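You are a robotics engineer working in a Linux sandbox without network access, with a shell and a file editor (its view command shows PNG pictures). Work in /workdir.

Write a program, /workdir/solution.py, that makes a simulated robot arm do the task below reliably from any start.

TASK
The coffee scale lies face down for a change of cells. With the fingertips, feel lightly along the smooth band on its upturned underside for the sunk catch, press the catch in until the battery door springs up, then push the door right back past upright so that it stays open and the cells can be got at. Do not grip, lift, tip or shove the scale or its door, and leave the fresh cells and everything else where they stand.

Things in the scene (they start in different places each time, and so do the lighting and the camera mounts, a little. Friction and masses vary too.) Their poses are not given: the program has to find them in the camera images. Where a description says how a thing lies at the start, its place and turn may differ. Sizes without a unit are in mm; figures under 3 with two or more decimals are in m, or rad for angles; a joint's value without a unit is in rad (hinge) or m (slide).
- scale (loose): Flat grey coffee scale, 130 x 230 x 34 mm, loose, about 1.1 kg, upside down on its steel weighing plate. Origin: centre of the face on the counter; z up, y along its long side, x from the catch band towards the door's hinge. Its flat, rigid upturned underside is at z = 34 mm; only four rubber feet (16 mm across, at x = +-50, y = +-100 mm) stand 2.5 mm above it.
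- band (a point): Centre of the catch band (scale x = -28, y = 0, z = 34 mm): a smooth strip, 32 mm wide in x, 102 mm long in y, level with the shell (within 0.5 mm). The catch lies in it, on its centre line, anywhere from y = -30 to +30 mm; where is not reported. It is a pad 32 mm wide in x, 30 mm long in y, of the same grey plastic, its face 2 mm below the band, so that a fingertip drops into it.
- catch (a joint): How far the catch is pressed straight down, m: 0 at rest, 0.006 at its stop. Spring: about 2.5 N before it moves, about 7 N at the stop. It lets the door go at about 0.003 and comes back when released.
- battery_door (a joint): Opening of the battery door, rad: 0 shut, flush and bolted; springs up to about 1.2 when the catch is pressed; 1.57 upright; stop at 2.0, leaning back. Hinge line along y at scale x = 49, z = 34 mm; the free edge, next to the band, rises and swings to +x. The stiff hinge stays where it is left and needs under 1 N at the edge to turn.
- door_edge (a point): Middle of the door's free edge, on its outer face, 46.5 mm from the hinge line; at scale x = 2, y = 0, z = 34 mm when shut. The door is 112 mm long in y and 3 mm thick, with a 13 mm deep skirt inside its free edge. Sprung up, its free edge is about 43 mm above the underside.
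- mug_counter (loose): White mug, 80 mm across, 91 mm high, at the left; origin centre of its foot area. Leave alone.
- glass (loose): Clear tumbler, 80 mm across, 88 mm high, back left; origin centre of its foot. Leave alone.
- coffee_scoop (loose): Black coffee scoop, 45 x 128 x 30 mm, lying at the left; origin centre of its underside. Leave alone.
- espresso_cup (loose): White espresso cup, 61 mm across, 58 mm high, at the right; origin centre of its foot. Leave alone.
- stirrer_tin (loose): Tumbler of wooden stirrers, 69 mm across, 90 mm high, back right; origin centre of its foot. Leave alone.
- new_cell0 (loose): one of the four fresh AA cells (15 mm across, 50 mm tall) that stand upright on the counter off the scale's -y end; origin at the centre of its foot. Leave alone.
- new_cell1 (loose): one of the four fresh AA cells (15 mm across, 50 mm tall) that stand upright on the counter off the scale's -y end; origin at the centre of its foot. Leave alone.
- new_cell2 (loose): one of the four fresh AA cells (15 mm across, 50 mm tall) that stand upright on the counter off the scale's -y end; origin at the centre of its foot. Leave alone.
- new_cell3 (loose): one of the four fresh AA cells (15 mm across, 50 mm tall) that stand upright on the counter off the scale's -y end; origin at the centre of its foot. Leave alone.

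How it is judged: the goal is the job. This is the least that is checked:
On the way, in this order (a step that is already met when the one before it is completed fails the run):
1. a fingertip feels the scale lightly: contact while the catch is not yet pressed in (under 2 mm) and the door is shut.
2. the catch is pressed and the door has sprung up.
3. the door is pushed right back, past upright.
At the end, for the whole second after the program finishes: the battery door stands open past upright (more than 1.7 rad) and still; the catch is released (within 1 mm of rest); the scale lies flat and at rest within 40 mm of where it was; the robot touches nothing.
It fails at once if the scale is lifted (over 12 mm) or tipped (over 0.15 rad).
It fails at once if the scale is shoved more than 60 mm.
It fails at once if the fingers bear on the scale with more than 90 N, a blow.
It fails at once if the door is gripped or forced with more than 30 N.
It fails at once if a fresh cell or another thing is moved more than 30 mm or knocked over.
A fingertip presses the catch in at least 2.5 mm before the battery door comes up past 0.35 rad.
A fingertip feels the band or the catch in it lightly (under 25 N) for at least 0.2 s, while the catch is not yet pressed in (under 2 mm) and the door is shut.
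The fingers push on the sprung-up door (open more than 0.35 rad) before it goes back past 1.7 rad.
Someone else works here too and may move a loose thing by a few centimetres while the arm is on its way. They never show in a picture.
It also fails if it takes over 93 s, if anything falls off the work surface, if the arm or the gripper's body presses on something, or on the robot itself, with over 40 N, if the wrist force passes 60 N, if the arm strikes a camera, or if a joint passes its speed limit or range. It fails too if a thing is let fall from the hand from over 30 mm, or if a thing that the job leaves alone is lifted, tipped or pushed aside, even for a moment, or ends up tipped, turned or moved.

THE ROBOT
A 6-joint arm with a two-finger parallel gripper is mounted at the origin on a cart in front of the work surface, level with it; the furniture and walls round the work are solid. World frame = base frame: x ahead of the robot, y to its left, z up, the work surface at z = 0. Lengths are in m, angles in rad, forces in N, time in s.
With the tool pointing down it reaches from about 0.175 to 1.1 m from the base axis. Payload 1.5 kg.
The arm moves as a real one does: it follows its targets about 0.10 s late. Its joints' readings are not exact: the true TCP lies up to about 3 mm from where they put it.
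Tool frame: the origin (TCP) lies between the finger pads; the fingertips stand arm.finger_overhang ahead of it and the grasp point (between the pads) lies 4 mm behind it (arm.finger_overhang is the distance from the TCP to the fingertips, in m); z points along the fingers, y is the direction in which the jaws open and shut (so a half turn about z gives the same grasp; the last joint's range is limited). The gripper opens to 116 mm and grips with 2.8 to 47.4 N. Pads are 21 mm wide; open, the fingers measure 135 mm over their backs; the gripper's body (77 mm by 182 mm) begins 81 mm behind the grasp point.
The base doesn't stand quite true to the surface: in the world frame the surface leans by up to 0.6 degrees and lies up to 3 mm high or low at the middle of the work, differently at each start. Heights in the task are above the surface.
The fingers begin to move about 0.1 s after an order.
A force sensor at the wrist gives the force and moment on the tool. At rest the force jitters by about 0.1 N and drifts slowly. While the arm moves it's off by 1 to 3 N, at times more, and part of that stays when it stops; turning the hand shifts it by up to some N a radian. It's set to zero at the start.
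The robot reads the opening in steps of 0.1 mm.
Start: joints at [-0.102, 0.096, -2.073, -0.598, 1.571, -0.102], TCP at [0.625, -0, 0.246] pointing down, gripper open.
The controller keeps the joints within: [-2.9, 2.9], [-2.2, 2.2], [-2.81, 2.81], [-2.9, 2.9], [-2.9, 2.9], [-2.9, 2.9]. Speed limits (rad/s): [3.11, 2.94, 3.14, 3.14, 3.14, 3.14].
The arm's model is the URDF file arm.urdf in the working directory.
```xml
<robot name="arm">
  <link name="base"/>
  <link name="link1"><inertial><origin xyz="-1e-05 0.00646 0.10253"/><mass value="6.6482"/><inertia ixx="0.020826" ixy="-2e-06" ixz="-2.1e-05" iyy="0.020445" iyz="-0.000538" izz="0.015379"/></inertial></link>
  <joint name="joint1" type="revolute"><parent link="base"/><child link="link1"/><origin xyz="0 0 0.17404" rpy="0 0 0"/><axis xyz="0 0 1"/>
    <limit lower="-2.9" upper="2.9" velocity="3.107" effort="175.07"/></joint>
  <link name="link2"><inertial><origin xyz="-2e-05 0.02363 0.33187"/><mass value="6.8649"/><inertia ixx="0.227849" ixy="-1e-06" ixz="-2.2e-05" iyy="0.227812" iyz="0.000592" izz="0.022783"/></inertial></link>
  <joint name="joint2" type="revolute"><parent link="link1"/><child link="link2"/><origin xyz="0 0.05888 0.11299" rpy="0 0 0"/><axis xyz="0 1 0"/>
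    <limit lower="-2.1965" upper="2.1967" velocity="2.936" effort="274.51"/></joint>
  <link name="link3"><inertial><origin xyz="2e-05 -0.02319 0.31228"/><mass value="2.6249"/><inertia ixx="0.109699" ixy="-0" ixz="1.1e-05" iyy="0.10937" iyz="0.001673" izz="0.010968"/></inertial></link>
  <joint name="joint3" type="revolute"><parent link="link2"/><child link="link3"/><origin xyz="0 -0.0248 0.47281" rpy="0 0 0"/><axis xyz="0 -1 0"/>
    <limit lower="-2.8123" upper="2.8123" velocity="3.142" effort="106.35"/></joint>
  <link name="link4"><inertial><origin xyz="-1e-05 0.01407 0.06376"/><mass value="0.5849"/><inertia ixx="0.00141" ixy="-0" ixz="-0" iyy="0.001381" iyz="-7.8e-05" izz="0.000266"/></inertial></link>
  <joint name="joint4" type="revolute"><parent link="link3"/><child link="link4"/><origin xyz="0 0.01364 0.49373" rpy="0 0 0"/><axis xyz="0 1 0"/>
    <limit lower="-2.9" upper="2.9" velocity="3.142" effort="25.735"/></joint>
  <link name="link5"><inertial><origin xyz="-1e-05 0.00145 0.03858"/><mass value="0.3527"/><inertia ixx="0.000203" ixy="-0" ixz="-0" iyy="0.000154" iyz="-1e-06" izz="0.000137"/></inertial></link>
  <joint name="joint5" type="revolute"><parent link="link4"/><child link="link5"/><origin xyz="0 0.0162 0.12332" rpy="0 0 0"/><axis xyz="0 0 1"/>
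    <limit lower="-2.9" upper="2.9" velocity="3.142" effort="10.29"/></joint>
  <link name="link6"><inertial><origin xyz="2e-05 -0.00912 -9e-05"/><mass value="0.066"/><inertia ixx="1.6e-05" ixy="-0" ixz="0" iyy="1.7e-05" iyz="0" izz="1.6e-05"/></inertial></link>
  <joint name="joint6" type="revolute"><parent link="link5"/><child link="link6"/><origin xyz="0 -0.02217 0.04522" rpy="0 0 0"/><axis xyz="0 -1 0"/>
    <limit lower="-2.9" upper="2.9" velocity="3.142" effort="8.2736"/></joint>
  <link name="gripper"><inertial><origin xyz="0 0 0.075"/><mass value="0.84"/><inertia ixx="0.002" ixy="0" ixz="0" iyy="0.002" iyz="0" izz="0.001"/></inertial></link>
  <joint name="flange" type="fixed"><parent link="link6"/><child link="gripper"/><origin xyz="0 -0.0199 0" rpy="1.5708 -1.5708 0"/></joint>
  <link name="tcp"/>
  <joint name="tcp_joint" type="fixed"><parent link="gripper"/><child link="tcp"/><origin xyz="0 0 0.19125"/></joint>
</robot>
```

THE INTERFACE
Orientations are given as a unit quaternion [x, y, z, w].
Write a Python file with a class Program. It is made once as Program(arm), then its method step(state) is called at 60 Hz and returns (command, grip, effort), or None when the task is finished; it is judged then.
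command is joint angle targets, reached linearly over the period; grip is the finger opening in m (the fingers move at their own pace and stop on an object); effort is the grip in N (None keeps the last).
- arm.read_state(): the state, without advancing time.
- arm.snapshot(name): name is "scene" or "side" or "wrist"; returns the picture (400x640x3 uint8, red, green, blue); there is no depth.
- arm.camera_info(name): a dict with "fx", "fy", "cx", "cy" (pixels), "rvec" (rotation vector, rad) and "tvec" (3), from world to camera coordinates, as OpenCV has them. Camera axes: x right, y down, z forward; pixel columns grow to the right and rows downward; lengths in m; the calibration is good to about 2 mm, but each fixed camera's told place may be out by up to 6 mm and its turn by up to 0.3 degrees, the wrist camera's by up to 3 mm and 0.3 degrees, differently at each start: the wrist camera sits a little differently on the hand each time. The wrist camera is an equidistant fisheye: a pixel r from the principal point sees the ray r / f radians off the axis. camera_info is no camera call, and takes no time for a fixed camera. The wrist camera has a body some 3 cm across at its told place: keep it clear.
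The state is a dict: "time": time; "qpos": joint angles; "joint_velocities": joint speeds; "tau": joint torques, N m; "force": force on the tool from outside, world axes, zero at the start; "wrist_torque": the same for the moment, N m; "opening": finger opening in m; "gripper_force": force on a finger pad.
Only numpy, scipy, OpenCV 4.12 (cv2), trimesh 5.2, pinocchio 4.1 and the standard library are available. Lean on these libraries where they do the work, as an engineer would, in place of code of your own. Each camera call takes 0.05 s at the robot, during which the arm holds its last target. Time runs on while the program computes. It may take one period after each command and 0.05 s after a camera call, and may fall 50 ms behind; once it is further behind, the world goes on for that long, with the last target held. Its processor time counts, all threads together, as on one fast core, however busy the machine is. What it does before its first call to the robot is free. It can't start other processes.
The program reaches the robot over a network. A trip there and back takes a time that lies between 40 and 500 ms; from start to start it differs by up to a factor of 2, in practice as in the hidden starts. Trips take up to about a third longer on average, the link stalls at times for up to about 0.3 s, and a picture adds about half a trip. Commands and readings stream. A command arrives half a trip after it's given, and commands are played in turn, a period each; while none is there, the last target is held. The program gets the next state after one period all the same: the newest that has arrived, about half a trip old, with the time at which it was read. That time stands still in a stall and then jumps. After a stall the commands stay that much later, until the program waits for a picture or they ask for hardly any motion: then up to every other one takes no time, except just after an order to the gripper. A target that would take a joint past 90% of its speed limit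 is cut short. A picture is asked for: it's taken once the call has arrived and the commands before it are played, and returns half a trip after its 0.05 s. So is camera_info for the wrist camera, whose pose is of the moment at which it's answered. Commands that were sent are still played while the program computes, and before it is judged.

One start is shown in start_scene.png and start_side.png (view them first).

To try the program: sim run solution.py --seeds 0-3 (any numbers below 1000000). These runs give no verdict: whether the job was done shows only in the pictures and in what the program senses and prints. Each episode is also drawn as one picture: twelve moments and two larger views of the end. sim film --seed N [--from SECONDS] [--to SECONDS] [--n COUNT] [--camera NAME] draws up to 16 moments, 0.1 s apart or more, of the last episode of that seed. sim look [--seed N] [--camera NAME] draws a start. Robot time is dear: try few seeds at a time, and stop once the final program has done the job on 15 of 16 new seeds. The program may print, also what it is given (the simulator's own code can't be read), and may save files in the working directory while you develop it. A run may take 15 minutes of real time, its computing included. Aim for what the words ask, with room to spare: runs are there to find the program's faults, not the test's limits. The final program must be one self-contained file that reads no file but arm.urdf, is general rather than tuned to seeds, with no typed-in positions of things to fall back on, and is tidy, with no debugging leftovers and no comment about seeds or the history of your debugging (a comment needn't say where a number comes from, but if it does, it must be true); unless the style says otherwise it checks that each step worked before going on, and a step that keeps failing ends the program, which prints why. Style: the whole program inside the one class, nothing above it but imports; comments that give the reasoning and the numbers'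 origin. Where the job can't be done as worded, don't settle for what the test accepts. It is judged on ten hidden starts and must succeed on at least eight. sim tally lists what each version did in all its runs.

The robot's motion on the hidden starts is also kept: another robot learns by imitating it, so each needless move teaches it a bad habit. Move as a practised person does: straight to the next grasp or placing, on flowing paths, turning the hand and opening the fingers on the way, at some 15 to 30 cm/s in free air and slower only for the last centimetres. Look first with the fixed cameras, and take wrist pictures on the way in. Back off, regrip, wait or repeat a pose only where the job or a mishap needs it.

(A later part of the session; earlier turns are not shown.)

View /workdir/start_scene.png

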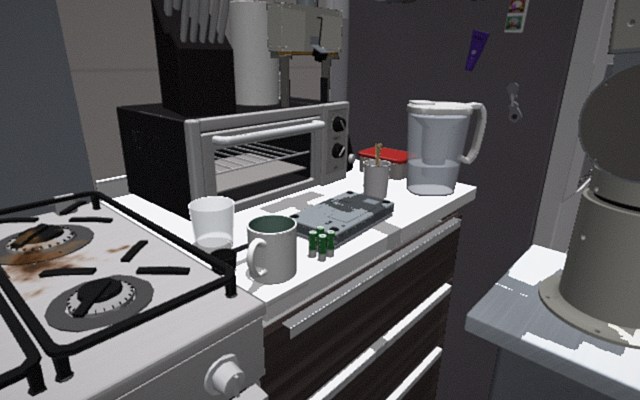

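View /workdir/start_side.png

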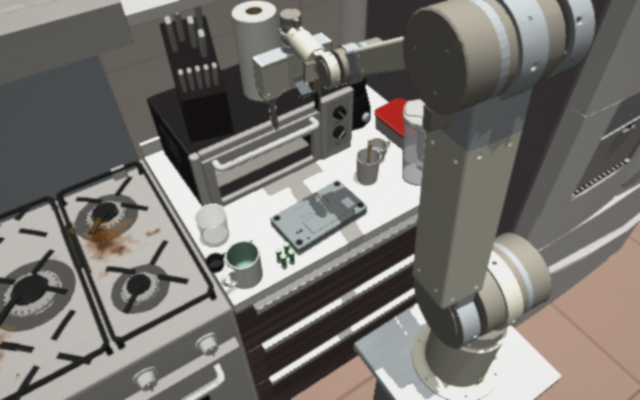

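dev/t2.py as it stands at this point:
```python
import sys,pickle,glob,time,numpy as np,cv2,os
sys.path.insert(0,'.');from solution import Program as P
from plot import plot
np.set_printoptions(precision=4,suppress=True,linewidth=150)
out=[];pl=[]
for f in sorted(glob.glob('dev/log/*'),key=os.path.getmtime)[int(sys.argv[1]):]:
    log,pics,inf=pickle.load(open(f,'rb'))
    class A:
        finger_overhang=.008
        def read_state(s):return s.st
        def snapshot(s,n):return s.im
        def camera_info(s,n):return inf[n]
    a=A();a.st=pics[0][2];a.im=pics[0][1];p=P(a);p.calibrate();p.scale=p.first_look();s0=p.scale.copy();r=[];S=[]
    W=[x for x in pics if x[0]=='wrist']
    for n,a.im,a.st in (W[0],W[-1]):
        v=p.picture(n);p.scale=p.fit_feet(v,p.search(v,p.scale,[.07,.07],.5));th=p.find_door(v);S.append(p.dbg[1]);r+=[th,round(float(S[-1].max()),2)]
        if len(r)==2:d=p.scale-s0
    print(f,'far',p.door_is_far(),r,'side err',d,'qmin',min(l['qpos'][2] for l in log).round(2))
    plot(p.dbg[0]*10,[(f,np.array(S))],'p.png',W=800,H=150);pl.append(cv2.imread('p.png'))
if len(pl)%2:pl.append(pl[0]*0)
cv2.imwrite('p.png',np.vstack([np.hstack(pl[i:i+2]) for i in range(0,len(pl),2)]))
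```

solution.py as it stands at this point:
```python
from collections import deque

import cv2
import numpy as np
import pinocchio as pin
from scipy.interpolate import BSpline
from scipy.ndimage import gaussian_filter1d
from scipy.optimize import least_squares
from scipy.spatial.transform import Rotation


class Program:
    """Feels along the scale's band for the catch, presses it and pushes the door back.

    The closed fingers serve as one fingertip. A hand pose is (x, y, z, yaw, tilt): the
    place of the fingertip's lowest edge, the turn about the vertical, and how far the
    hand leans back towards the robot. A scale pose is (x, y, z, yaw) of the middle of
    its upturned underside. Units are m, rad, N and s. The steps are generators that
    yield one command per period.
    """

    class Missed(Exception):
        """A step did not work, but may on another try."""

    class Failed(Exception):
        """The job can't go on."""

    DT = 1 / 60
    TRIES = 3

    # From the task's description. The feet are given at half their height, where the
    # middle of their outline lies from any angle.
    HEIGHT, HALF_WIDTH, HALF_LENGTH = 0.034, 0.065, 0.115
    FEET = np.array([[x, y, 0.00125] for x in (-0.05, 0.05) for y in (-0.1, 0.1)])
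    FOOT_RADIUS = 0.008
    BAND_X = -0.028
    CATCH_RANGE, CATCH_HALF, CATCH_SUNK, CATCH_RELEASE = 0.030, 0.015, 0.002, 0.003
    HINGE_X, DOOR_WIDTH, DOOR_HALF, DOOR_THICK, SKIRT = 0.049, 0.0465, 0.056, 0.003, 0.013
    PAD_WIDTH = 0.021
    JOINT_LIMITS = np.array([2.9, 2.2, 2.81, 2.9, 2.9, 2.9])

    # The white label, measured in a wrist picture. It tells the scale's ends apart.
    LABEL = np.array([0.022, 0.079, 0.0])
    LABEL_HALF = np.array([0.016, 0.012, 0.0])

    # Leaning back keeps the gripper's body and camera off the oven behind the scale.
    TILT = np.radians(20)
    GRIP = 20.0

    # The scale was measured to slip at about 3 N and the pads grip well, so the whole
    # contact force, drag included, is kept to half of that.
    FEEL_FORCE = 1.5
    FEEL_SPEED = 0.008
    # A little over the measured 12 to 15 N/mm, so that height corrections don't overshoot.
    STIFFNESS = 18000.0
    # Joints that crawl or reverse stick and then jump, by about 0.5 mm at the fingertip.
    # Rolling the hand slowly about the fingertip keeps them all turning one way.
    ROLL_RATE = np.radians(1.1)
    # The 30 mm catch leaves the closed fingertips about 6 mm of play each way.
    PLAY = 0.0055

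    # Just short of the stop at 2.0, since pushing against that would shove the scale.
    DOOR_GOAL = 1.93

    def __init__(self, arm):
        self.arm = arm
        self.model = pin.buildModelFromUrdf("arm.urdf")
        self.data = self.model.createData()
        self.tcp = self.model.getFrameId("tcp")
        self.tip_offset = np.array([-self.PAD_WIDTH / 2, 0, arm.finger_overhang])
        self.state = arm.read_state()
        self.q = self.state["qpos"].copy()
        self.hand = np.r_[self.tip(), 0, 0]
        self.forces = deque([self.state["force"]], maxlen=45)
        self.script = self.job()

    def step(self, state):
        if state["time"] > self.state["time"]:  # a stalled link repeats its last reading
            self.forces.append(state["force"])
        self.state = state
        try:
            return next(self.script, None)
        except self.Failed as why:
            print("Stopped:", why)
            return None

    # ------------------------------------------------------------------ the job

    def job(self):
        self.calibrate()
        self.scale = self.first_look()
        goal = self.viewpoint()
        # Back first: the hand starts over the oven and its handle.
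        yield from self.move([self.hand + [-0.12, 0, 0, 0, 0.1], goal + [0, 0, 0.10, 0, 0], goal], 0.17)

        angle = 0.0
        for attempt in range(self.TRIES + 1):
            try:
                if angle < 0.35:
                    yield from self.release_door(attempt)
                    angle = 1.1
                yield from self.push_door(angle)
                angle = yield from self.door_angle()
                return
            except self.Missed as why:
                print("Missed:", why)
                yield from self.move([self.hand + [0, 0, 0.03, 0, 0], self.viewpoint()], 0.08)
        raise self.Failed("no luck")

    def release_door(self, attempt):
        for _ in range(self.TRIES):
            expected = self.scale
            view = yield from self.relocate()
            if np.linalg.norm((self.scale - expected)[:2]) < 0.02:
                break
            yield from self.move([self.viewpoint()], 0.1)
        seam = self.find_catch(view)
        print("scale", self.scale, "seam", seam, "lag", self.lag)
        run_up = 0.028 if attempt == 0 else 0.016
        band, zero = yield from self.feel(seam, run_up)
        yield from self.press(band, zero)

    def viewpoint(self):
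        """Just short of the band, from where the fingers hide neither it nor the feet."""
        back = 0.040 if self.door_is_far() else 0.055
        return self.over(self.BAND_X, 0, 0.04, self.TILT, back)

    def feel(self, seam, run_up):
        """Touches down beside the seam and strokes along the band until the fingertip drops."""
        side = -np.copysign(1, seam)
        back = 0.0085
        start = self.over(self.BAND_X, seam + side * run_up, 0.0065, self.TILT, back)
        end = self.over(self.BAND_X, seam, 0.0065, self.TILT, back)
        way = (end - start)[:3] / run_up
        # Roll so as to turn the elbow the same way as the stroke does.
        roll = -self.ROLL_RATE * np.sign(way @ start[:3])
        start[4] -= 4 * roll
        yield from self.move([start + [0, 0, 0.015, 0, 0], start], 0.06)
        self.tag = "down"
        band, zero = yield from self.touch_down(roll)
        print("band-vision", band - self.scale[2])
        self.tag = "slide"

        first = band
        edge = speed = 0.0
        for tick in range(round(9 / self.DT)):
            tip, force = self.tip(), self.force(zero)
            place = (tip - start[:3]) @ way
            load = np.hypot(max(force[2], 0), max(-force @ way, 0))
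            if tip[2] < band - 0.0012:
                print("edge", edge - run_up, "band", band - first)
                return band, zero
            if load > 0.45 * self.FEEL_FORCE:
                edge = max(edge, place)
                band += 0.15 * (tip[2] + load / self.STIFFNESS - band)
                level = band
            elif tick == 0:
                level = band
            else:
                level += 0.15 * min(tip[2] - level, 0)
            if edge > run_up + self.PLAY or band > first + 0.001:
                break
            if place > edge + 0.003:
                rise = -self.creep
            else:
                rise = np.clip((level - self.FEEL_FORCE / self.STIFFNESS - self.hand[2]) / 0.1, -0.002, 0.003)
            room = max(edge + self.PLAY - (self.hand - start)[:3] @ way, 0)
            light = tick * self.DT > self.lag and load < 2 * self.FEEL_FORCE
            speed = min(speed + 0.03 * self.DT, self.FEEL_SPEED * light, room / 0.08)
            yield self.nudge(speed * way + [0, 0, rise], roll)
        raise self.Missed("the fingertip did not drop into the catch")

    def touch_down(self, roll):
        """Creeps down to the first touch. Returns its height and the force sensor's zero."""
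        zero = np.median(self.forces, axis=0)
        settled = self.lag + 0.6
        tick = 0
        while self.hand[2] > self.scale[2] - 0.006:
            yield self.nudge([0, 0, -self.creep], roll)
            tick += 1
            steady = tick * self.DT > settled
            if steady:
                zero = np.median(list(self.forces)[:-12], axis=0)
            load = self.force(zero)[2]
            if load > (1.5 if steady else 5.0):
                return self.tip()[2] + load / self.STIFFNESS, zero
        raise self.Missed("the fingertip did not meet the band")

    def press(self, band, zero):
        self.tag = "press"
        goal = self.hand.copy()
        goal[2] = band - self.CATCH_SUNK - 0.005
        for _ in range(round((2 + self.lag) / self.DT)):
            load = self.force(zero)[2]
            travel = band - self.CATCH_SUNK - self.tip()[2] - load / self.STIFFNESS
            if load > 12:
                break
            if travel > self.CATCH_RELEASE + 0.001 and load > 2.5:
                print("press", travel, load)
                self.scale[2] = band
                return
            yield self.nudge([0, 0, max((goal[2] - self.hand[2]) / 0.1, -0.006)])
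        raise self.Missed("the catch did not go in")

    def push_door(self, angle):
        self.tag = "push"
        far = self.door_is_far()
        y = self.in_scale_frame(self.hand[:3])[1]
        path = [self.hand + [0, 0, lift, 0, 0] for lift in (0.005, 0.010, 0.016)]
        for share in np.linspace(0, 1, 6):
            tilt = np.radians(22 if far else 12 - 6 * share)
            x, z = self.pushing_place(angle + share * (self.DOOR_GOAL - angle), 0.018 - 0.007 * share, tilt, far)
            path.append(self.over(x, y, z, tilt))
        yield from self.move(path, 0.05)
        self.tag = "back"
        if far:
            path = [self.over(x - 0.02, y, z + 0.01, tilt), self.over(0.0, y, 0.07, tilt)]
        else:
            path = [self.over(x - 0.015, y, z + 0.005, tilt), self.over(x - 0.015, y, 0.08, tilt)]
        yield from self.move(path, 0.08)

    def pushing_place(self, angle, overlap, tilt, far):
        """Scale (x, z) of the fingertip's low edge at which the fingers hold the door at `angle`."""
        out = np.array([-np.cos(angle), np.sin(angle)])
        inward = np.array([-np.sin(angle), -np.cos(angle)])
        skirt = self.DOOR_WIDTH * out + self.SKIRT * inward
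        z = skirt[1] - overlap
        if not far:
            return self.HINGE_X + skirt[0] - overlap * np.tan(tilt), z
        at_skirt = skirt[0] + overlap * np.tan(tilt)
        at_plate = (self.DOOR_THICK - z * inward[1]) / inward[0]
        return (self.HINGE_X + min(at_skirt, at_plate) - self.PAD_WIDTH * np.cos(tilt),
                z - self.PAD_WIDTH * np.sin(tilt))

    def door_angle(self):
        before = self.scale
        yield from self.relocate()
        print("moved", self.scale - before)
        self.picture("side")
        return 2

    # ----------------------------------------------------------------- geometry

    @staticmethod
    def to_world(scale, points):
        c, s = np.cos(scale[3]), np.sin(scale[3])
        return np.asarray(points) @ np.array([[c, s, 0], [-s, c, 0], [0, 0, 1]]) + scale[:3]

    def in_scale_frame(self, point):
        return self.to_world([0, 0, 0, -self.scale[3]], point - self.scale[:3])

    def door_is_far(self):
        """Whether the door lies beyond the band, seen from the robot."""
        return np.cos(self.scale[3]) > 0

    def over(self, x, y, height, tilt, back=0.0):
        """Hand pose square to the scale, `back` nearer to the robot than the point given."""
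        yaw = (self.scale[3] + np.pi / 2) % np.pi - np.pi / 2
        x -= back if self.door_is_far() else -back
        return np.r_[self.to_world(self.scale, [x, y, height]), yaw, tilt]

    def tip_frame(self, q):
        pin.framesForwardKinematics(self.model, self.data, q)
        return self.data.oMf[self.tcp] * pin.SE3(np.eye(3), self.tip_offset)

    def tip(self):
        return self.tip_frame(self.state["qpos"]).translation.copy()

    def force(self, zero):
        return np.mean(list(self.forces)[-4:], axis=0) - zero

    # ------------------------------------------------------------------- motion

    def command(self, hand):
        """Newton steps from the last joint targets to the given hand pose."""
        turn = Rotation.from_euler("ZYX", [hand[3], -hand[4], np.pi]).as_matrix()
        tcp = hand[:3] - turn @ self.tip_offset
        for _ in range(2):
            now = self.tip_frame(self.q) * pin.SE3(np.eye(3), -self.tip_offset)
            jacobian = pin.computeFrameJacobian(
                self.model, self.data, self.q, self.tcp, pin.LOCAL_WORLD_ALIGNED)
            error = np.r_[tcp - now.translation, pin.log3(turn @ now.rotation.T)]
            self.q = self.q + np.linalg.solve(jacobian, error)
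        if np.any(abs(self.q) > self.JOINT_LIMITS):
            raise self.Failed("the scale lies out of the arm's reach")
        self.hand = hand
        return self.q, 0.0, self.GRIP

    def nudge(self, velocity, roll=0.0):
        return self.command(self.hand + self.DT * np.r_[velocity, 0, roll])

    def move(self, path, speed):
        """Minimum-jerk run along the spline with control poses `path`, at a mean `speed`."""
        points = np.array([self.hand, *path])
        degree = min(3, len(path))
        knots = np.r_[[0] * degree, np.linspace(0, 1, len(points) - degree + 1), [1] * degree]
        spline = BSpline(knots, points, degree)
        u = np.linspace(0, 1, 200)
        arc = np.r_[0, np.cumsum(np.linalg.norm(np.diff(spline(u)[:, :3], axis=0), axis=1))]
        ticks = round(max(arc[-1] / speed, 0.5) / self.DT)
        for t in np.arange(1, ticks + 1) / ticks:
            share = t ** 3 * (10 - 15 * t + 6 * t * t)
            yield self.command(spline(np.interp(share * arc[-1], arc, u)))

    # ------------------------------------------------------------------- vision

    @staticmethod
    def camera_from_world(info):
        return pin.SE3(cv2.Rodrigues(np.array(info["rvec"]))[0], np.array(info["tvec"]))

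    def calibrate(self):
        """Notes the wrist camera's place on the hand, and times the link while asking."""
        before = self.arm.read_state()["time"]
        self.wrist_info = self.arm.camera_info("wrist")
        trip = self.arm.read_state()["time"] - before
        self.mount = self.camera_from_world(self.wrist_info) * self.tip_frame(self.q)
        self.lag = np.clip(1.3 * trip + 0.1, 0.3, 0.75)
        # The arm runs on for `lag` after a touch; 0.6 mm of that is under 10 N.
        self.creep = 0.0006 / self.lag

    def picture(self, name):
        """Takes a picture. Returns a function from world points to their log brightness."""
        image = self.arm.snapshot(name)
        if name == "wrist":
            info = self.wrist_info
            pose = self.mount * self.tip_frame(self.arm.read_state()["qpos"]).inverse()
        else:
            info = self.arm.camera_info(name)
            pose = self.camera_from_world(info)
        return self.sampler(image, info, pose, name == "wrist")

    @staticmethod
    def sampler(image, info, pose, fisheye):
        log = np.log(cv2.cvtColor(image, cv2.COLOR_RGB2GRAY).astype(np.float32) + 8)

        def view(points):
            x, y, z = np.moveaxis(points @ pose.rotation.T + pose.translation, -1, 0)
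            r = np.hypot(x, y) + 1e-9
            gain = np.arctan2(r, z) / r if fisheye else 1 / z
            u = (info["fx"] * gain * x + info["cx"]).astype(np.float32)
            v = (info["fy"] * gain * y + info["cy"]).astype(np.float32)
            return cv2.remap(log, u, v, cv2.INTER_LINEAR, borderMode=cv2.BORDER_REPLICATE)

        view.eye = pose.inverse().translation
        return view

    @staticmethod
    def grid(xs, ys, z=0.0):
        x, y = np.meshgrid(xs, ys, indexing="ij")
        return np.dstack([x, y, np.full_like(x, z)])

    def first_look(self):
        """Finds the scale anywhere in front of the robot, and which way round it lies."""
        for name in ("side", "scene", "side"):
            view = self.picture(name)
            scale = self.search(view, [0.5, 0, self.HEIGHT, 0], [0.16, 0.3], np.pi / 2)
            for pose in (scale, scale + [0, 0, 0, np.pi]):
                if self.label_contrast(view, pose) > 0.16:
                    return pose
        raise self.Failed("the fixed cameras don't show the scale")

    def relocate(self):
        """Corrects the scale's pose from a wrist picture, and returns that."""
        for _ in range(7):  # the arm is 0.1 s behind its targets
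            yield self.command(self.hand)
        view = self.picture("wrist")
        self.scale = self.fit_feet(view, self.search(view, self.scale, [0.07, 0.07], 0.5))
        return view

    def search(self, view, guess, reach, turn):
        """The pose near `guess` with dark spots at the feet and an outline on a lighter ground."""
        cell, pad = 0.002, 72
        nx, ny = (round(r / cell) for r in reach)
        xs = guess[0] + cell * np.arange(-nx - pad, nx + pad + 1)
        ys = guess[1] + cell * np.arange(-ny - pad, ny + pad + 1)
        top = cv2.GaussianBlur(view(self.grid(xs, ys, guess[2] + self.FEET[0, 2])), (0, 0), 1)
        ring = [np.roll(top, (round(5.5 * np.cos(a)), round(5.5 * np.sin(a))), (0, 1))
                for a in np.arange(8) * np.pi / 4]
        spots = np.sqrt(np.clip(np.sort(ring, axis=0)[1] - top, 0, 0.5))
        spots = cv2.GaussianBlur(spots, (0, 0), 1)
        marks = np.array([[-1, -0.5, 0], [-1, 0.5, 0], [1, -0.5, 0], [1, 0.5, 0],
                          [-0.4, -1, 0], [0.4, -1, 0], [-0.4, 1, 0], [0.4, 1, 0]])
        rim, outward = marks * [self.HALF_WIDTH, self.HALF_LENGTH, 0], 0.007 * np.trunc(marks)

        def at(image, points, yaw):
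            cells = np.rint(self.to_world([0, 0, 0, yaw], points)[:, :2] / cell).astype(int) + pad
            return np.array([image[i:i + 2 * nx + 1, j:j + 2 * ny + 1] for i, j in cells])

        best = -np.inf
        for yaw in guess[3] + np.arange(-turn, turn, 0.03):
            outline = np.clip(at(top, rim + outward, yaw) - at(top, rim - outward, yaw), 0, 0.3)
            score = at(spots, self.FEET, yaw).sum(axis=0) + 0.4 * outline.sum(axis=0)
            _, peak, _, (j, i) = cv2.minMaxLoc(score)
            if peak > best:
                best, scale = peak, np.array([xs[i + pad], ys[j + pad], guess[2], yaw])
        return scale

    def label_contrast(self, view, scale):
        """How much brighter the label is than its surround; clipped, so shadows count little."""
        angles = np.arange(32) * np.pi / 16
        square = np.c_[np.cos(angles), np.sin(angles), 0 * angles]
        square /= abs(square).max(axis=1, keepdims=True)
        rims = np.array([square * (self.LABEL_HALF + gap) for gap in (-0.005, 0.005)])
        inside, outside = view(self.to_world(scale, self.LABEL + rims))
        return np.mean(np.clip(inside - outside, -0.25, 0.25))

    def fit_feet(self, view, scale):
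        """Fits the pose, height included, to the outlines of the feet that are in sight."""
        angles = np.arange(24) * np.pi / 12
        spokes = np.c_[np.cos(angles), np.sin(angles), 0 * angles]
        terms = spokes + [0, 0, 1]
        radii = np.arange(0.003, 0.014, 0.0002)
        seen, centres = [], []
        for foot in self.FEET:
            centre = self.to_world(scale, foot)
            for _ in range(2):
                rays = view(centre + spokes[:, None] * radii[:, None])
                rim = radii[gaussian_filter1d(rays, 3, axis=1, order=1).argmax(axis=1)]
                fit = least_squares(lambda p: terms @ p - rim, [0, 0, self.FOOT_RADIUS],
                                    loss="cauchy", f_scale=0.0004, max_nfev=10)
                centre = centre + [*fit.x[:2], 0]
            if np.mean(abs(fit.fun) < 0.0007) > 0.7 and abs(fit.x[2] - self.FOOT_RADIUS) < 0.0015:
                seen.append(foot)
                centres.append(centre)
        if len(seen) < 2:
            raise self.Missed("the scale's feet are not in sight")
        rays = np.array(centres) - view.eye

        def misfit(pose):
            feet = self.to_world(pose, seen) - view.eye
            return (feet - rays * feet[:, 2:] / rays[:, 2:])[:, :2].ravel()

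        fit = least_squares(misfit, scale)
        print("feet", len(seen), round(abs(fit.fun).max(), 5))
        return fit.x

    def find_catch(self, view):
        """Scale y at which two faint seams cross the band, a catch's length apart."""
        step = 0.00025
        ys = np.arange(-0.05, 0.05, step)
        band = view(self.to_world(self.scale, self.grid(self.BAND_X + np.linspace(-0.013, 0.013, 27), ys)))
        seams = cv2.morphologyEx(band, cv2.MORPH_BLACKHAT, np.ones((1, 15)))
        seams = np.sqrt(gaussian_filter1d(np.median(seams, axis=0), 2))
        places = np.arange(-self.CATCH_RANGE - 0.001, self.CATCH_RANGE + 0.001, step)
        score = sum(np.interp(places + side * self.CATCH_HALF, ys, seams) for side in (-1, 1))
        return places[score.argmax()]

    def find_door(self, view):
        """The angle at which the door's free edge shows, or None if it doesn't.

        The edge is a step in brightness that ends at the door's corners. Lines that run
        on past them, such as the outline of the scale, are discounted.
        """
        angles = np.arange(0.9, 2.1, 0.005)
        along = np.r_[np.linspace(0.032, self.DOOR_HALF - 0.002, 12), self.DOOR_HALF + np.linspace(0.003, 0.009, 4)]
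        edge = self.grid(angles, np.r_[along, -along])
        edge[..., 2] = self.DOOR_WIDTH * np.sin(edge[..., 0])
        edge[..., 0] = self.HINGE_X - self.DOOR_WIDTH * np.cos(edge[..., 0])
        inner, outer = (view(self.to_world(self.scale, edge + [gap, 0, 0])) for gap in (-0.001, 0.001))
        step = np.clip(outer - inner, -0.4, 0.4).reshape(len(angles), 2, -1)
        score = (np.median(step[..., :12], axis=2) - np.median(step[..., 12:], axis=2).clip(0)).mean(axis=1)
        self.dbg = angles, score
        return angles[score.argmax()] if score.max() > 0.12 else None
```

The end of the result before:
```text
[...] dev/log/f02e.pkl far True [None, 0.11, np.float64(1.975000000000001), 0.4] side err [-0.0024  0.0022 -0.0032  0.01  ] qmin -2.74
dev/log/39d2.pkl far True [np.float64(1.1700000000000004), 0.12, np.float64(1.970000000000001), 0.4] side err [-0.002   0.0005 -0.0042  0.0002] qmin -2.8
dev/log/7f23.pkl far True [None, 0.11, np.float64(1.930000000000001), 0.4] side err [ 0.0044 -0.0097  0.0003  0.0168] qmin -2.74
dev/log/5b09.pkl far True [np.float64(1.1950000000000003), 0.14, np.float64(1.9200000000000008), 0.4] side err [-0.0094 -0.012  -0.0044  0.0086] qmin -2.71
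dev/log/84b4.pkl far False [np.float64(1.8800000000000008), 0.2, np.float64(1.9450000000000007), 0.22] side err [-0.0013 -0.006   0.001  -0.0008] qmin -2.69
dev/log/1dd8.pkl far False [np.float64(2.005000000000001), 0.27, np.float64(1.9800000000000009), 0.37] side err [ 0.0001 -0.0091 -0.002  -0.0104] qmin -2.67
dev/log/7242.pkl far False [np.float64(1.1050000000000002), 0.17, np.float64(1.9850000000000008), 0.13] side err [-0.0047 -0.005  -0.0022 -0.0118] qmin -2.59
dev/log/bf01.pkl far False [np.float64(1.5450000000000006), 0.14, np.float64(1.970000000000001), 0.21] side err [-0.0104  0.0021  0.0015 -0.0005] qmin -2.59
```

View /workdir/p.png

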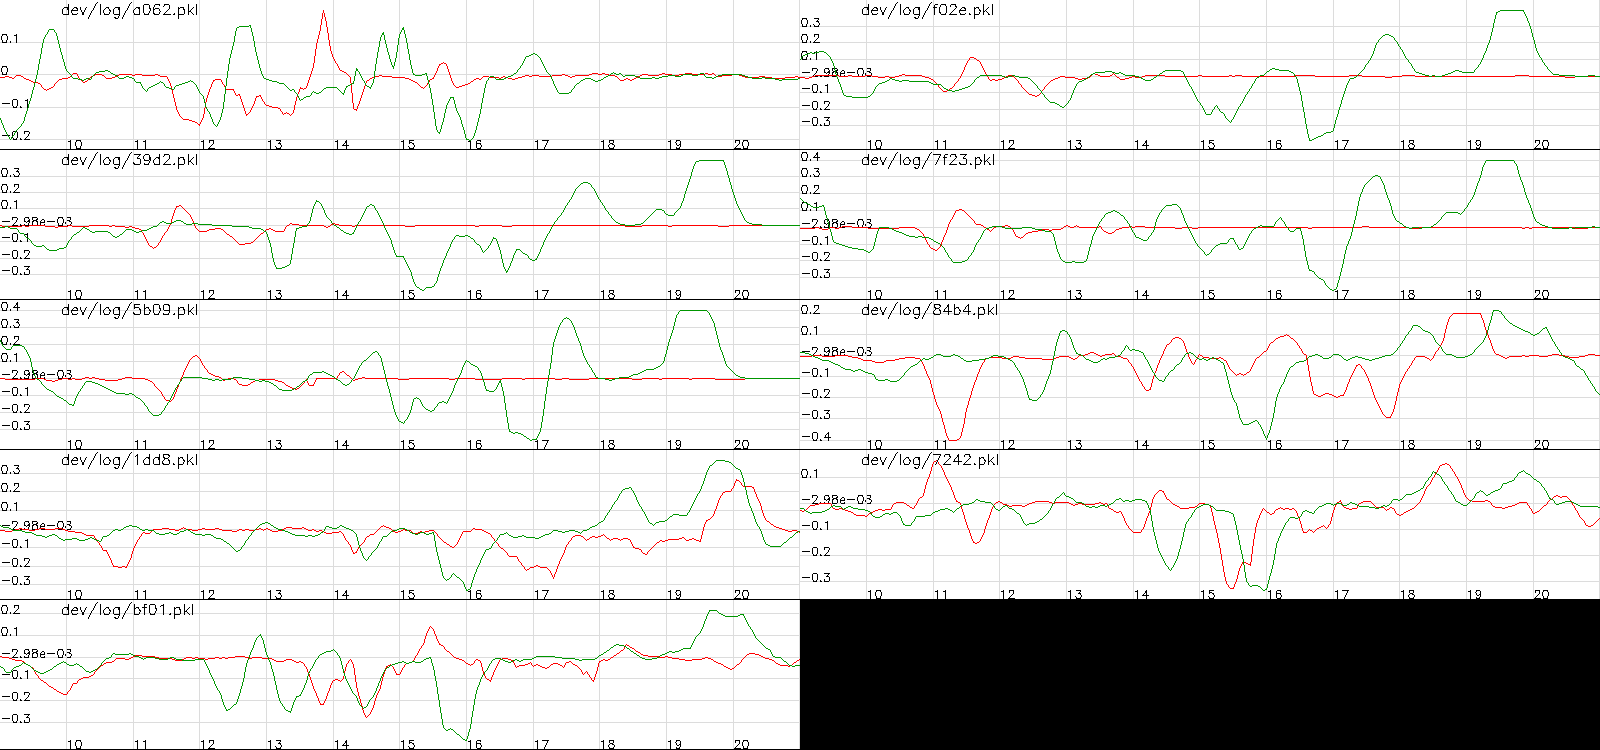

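```bash
cd /workdir; cat > dev/t3.py <<'E'
import sys,pickle,numpy as np
sys.path.insert(0,'.');from solution import Program as P
np.set_printoptions(precision=2,suppress=True,linewidth=150)
d=pickle.load(open('dev/p0.pkl','rb'))
class A:
    finger_overhang=.008
    def read_state(s):return d['state']
p=P(A());P.JOINT_LIMITS=9
p.q=np.array([-0.15,0.47,-2.57,-1.77,1.61,-0.14])
for z in(.03,.075,.115):
  print('z',z)
  for r in(.46,.44,.42,.40,.38,.36,.34):
    o=[]
    for t in(0,5,10,15,20,25):
        for _ in range(4):p.command(np.array([r,0,z,0,np.radians(t)]))
        o.append(p.q[2])
    print(r,np.array(o))
E
python3 dev/t3.py
```

```text
z 0.03
0.46 [-2.52 -2.56 -2.59 -2.62 -2.64 -2.66]
0.44 [-2.56 -2.6  -2.64 -2.67 -2.69 -2.69]
0.42 [-2.6  -2.64 -2.68 -2.71 -2.73 -2.73]
0.4 [-2.65 -2.69 -2.72 -2.75 -2.76 -2.77]
0.38 [-2.69 -2.73 -2.76 -2.79 -2.8  -2.8 ]
0.36 [-2.73 -2.77 -2.81 -2.83 -2.84 -2.84]
0.34 [-2.78 -2.82 -2.85 -2.87 -2.87 -2.87]
z 0.075
0.46 [-2.51 -2.56 -2.6  -2.64 -2.67 -2.69]
0.44 [-2.56 -2.6  -2.65 -2.68 -2.71 -2.73]
0.42 [-2.6  -2.65 -2.69 -2.73 -2.76 -2.77]
0.4 [-2.64 -2.69 -2.73 -2.77 -2.8  -2.81]
0.38 [-2.69 -2.73 -2.78 -2.81 -2.84 -2.85]
0.36 [-2.73 -2.78 -2.82 -2.86 -2.88 -2.89]
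0.34 [-2.77 -2.82 -2.86 -2.9  -2.92 -2.93]
z 0.115
0.46 [-2.5  -2.55 -2.6  -2.64 -2.68 -2.71]
0.44 [-2.54 -2.59 -2.64 -2.68 -2.72 -2.75]
0.42 [-2.58 -2.64 -2.68 -2.73 -2.76 -2.79]
0.4 [-2.63 -2.68 -2.73 -2.77 -2.81 -2.84]
0.38 [-2.67 -2.72 -2.77 -2.81 -2.85 -2.88]
0.36 [-2.71 -2.76 -2.81 -2.86 -2.89 -2.92]
0.34 [-2.75 -2.8  -2.85 -2.9  -2.94 -2.97]
```

```bash
cd /workdir; python3 - <<'E'
s=open('solution.py').read()
a=s.index("    def job(self):");b=s.index("    # ----------------------------------------------------------------- geometry")
s=s[:a]+'''    def job(self):
        self.calibrate()
        self.scale = self.first_look()
        goal = self.viewpoint(0.04)
        # Back first: the hand starts over the oven and its handle.
        yield from self.move([self.hand + [-0.12, 0, 0, 0, 0], goal + [0, 0, 0.10, 0, 0], goal], 0.16)

        pushes = 0
        for attempt in range(self.TRIES + 1):
            try:
                view = yield from self.look()
                door_is_up = attempt > 0 and self.cells_show(view)
                if door_is_up and self.door_is_back(view):
                    print("The battery door stands open.")
                    return
                if attempt == self.TRIES:
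                    break
                if door_is_up:
                    # Come down over the band, clear of the door.
                    lead_in = [self.over(self.BAND_X, 0, z, self.hand[4]) for z in (0.09, 0.06, 0.02)]
                else:
                    yield from self.release_door(view, first_try=attempt == 0)
                    # Straight up at first: the catch follows the fingertip, which would drag it.
                    lead_in = [self.hand + [0, 0, z, 0, 0] for z in (0.005, 0.010, 0.016)]
                # A push that fell short is made a little longer.
                yield from self.push_door(lead_in, self.DOOR_GOAL + 0.06 * pushes)
                pushes += 1
            except self.Missed as why:
                print("Missed:", why)
                above = np.r_[self.hand[:2], self.scale[2] + 0.07, self.hand[3:]]
                yield from self.move([above, above, self.viewpoint(0.07)], 0.08)
        raise self.Failed(f"the door is not seen to stand open after {self.TRIES} tries")

    def viewpoint(self, height):
        """Just short of the band, where the fingers hide neither it nor the scale's feet."""
        return self.over(self.BAND_X, 0, height, self.TILT, back=0.040 if self.door_is_far() else 0.055)

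    def release_door(self, view, first_try):
        """Finds the catch by touch and presses it."""
        goal = self.viewpoint(self.hand[2] - self.scale[2])
        if np.linalg.norm((goal - self.hand)[:2]) > 0.025:
            # The scale has been moved, so the fingers may be hiding the band.
            yield from self.move([goal], 0.08)
            view = yield from self.look()

        # The catch's faint seam only says where to begin; touch decides where to press. The
        # stroke runs outward from the middle of the band, so it always starts on the band.
        # It is shorter after a miss, in case the scale slips under the fingertip.
        seam = self.find_seam(view)
        run_up = 0.028 if first_try else 0.018
        # With the low edge 8.5 mm back, the fingertip is centred across the band.
        start, end = (self.over(self.BAND_X, y, 0.0055, self.TILT, back=0.0085)
                      for y in (seam - np.copysign(run_up, seam), seam))
        way = (end - start)[:3] / run_up
        # Roll so as to turn the elbow the same way as the stroke does, and begin 4 s short
        # of the usual lean, as touchdown and stroke take about 8 s.
        roll = -self.ROLL_RATE * np.sign(way @ start[:3])
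        start[4] -= 4 * roll
        yield from self.move([start + [0, 0, 0.015, 0, 0], start], 0.06)
        band, zero = yield from self.touch_down(roll)
        band = yield from self.stroke(way, run_up + self.PLAY, band, zero, roll)
        yield from self.press(band, zero)
        self.scale[2] = band

    def touch_down(self, roll):
        """Creeps down to the first touch. Returns its height and the force sensor's zero.

        The wrist camera's place, and so the band's height, is only good to about 3 mm.
        """
        zero = np.median(self.forces, axis=0)
        elapsed = 0.0
        while self.hand[2] > self.scale[2] - 0.006:
            yield self.nudge([0, 0, -self.creep], roll)
            elapsed += self.DT
            # Readings from the faster approach are not to be trusted to a newton.
            steady = elapsed > self.lag + 0.6
            if steady:
                zero = np.median(list(self.forces)[:-12], axis=0)
            load = self.force(zero)[2]
            if load > (1.5 if steady else 5.0):
                return self.tip()[2] + load / self.STIFFNESS, zero
        raise self.Missed("the fingertip did not meet the band")

    def stroke(self, way, length, touched, zero, roll):
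        """Slides lightly along the band until the fingertip drops. Returns the band's height.

        Heights and places are taken from the joint readings that come with each force
        reading, so the link's delay can't make the loop swing. The fingertip is never sent
        further than PLAY past the last place where it felt the band: it then halts about
        the middle of the catch, and never runs into the far wall.
        """
        start = self.hand[:3]
        band = level = touched
        felt_to = speed = 0.0
        for elapsed in np.arange(0, 9, self.DT):
            tip, force = self.tip(), self.force(zero)
            place = (tip - start) @ way
            load = np.hypot(max(force[2], 0), max(-force @ way, 0))
            # The surface's lean explains 0.3 mm over the stroke; 1.2 mm more is the catch.
            if tip[2] < max(band, touched - 0.0003) - 0.0012:
                return band
            if felt_to > length or band > touched + 0.001:
                break

            # After 3 mm without support, sink. The sensor is noisier then, and the band,
            # if it is there after all, gives a clear bump.
            sinking = place > felt_to + 0.003
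            if load > (2.0 if sinking else 0.45 * self.FEEL_FORCE):
                sinking = False
                felt_to = max(felt_to, place)
                band += 0.15 * (tip[2] + load / self.STIFFNESS - band)
                level = band
            else:
                level += 0.15 * min(tip[2] - level, 0)
            height = level - self.FEEL_FORCE / self.STIFFNESS
            rise = -self.creep if sinking else np.clip((height - self.hand[2]) / 0.1, -0.002, 0.003)

            # Only slide while the touch is light, and not before the touchdown has eased.
            light = elapsed > self.lag and load < 2 * self.FEEL_FORCE
            room = max(felt_to + self.PLAY - (self.hand[:3] - start) @ way, 0)
            speed = min(speed + 0.03 * self.DT, self.FEEL_SPEED * light, room / 0.08)
            yield self.nudge(speed * way + [0, 0, rise], roll)
        raise self.Missed("the fingertip did not drop into the catch")

    def press(self, band, zero):
        """Presses until the catch is felt to have gone in well past its release."""
        face = band - self.CATCH_SUNK
        bottom = face - 0.005  # 1 mm short of the catch's stop
        for _ in np.arange(0, 2 + self.lag, self.DT):
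            load = self.force(zero)[2]
            travel = face - self.tip()[2] - load / self.STIFFNESS
            if load > 12:  # the spring gives 2.5 to 7 N, so this is something rigid
                break
            if travel > self.CATCH_RELEASE + 0.001 and load > 2.5:
                return
            yield self.nudge([0, 0, max((bottom - self.hand[2]) / 0.1, -0.006)])
        raise self.Missed("the catch did not go in")

    def push_door(self, lead_in, goal_angle):
        """Sweeps the door back, then draws away to where the wrist camera sees it.

        The fingers meet the door's skirt, which rises as the door turns. They rise a little
        faster, or their friction would hold the door down and shove the scale instead.
        """
        far = self.door_is_far()
        y = self.in_scale_frame(self.hand[:3])[1]
        path = list(lead_in)
        for share in np.linspace(0, 1, 6):
            angle = 1.1 + share * (goal_angle - 1.1)  # from just before the sprung-up door
            # Pushing towards the oven needs the lean. Pulling away from it, the hand
            # straightens, so as not to lean on the door or fold the elbow too far.
            tilt = np.radians(22 if far else 12 - 6 * share)
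            x, z = self.pushing_place(angle, 0.018 - 0.007 * share, tilt, far)
            path.append(self.over(x, y, z, tilt))
        yield from self.move(path, 0.05)
        clear = self.over(x - 0.018, y, z + 0.008, tilt)
        yield from self.move([clear, self.over(-0.015 if far else x - 0.018, y, 0.075, tilt)], 0.08)

    def pushing_place(self, angle, overlap, tilt, far):
        """Scale (x, z) of the fingertip's low edge that holds the door at `angle`.

        The leading edge of the fingertip reaches `overlap` below the end of the skirt.
        """
        out = np.array([-np.cos(angle), np.sin(angle)])
        inward = np.array([-np.sin(angle), -np.cos(angle)])
        skirt = self.DOOR_WIDTH * out + self.SKIRT * inward
        z = skirt[1] - overlap
        if not far:  # the low edge leads, and the fingers' flank leans onto the skirt
            return self.HINGE_X + skirt[0] - overlap * np.tan(tilt), z
        # The high edge leads: either the flank meets the skirt or that edge meets the plate.
        at_skirt = skirt[0] + overlap * np.tan(tilt)
        at_plate = (self.DOOR_THICK - z * inward[1]) / inward[0]
        return (self.HINGE_X + min(at_skirt, at_plate) - self.PAD_WIDTH * np.cos(tilt),
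                z - self.PAD_WIDTH * np.sin(tilt))

'''+s[b:]
s=s.replace('''        return np.r_[self.to_world(self.scale, [x, y, height]), yaw, tilt]
''','''        place = self.to_world(self.scale, [x, y, height])
        # Near the base, leaning back would fold the elbow to its limit.
        most = np.radians(np.interp(np.hypot(*place[:2]), [0.35, 0.43], [0, 25]))
        return np.r_[place, yaw, min(tilt, most)]
''')
s=s.replace('''    def nudge(self, velocity, roll=0.0):
        return self.command(self.hand + self.DT * np.r_[velocity, 0, roll])
''','''    def nudge(self, velocity, roll=0.0):
        """One period's motion at the given velocity and rate of lean."""
        hand = self.hand + self.DT * np.r_[velocity, 0, roll]
        if abs(hand[4] - self.TILT) > max(np.radians(10), abs(self.hand[4] - self.TILT)):
            hand[4] = self.hand[4]  # a long search must not roll the hand into anything
        return self.command(hand)
''')
s=s.replace("def relocate(self)","def look(self)").replace("def find_catch","def find_seam").replace("DOOR_GOAL = 1.93","DOOR_GOAL = 1.91")
s=s[:s.index("\n    def find_door")]+'''
    def cells_show(self, view):
        """Whether the compartment lies open.

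        Across the old cells the brightness goes up and down. Across the shut door it is
        even, or makes the single step of a shadow's edge.
        """
        strip = view(self.to_world(self.scale, self.grid(np.arange(0.005, 0.021, 0.0015), np.linspace(-0.05, 0.05, 41))))
        strip = gaussian_filter1d(strip, 1, axis=1)
        wiggle = abs(np.diff(strip, axis=0)).sum(axis=0) - abs(strip[-1] - strip[0])
        self.dbg1 = np.median(wiggle)
        return np.median(wiggle) > 0.2

    def door_is_back(self, view):
        """Whether the door's free edge and its corners show at 1.8 rad or more."""
        angles = np.arange(1.0, 2.06, 0.01)[:, None]

        def step(radius, y, across):
            radius, y = np.broadcast_arrays(radius, y)
            points = np.dstack([self.HINGE_X - radius * np.cos(angles), y + 0 * angles, radius * np.sin(angles)])
            inner, outer = (view(self.to_world(self.scale, points + k * np.array(across))) for k in (-1, 1))
            return np.median(outer - inner, axis=1).clip(0, 0.4)

        score = 0
        for side in (-1, 1):
            top = step(self.DOOR_WIDTH, side * np.linspace(0.04, 0.054, 8), [0.0012, 0, 0])
            beyond = step(self.DOOR_WIDTH, side * np.linspace(0.059, 0.065, 4), [0.0012, 0, 0])
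            flank = step(np.linspace(0.038, 0.045, 6), side * self.DOOR_HALF, [0, side * 0.002, 0])
            score = score + np.minimum((top - beyond).clip(0), flank)
        self.dbg = angles[:, 0], score
        return score[angles[:, 0] >= 1.8].max() > 0.12
'''
open('solution.py','w').write(s)
t=open('dev/t2.py').read()
t=t.replace("th=p.find_door(v);S.append(p.dbg[1]);r+=[th,round(float(S[-1].max()),2)]","p.door_is_back(v);p.cells_show(v);S.append(p.dbg[1]);r+=['cells %.2f'%p.dbg1,'door %.2f @%.2f'%(S[-1][80:].max(),p.dbg[0][S[-1].argmax()])]")
open('dev/t2.py','w').write(t)
E
python3 dev/t2.py 1 | grep -v feet
```

View /workdir/p.png

```text
dev/log/f02e.pkl far True ['cells 0.04', 'door 0.00 @1.39', 'cells 0.98', 'door 0.80 @1.97'] side err [-0.0024  0.0022 -0.0032  0.01  ] qmin -2.74
dev/log/39d2.pkl far True ['cells 0.02', 'door 0.00 @1.34', 'cells 0.70', 'door 0.80 @1.94'] side err [-0.002   0.0005 -0.0042  0.0002] qmin -2.8
dev/log/7f23.pkl far True ['cells 0.06', 'door 0.00 @1.31', 'cells 0.90', 'door 0.80 @1.91'] side err [ 0.0044 -0.0097  0.0003  0.0168] qmin -2.74
dev/log/5b09.pkl far True ['cells 0.06', 'door 0.00 @1.17', 'cells 0.78', 'door 0.80 @1.90'] side err [-0.0094 -0.012  -0.0044  0.0086] qmin -2.71
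dev/log/84b4.pkl far False ['cells 0.04', 'door 0.03 @1.86', 'cells 1.09', 'door 0.53 @1.94'] side err [-0.0013 -0.006   0.001  -0.0008] qmin -2.69
dev/log/1dd8.pkl far False ['cells 0.04', 'door 0.43 @2.01', 'cells 0.26', 'door 0.77 @1.97'] side err [ 0.0001 -0.0091 -0.002  -0.0104] qmin -2.67
dev/log/7242.pkl far False ['cells 0.13', 'door 0.03 @1.10', 'cells 0.86', 'door 0.41 @2.00'] side err [-0.0047 -0.005  -0.0022 -0.0118] qmin -2.59
dev/log/bf01.pkl far False ['cells 0.02', 'door 0.06 @1.56', 'cells 0.95', 'door 0.49 @1.96'] side err [-0.0104  0.0021  0.0015 -0.0005] qmin -2.59
```

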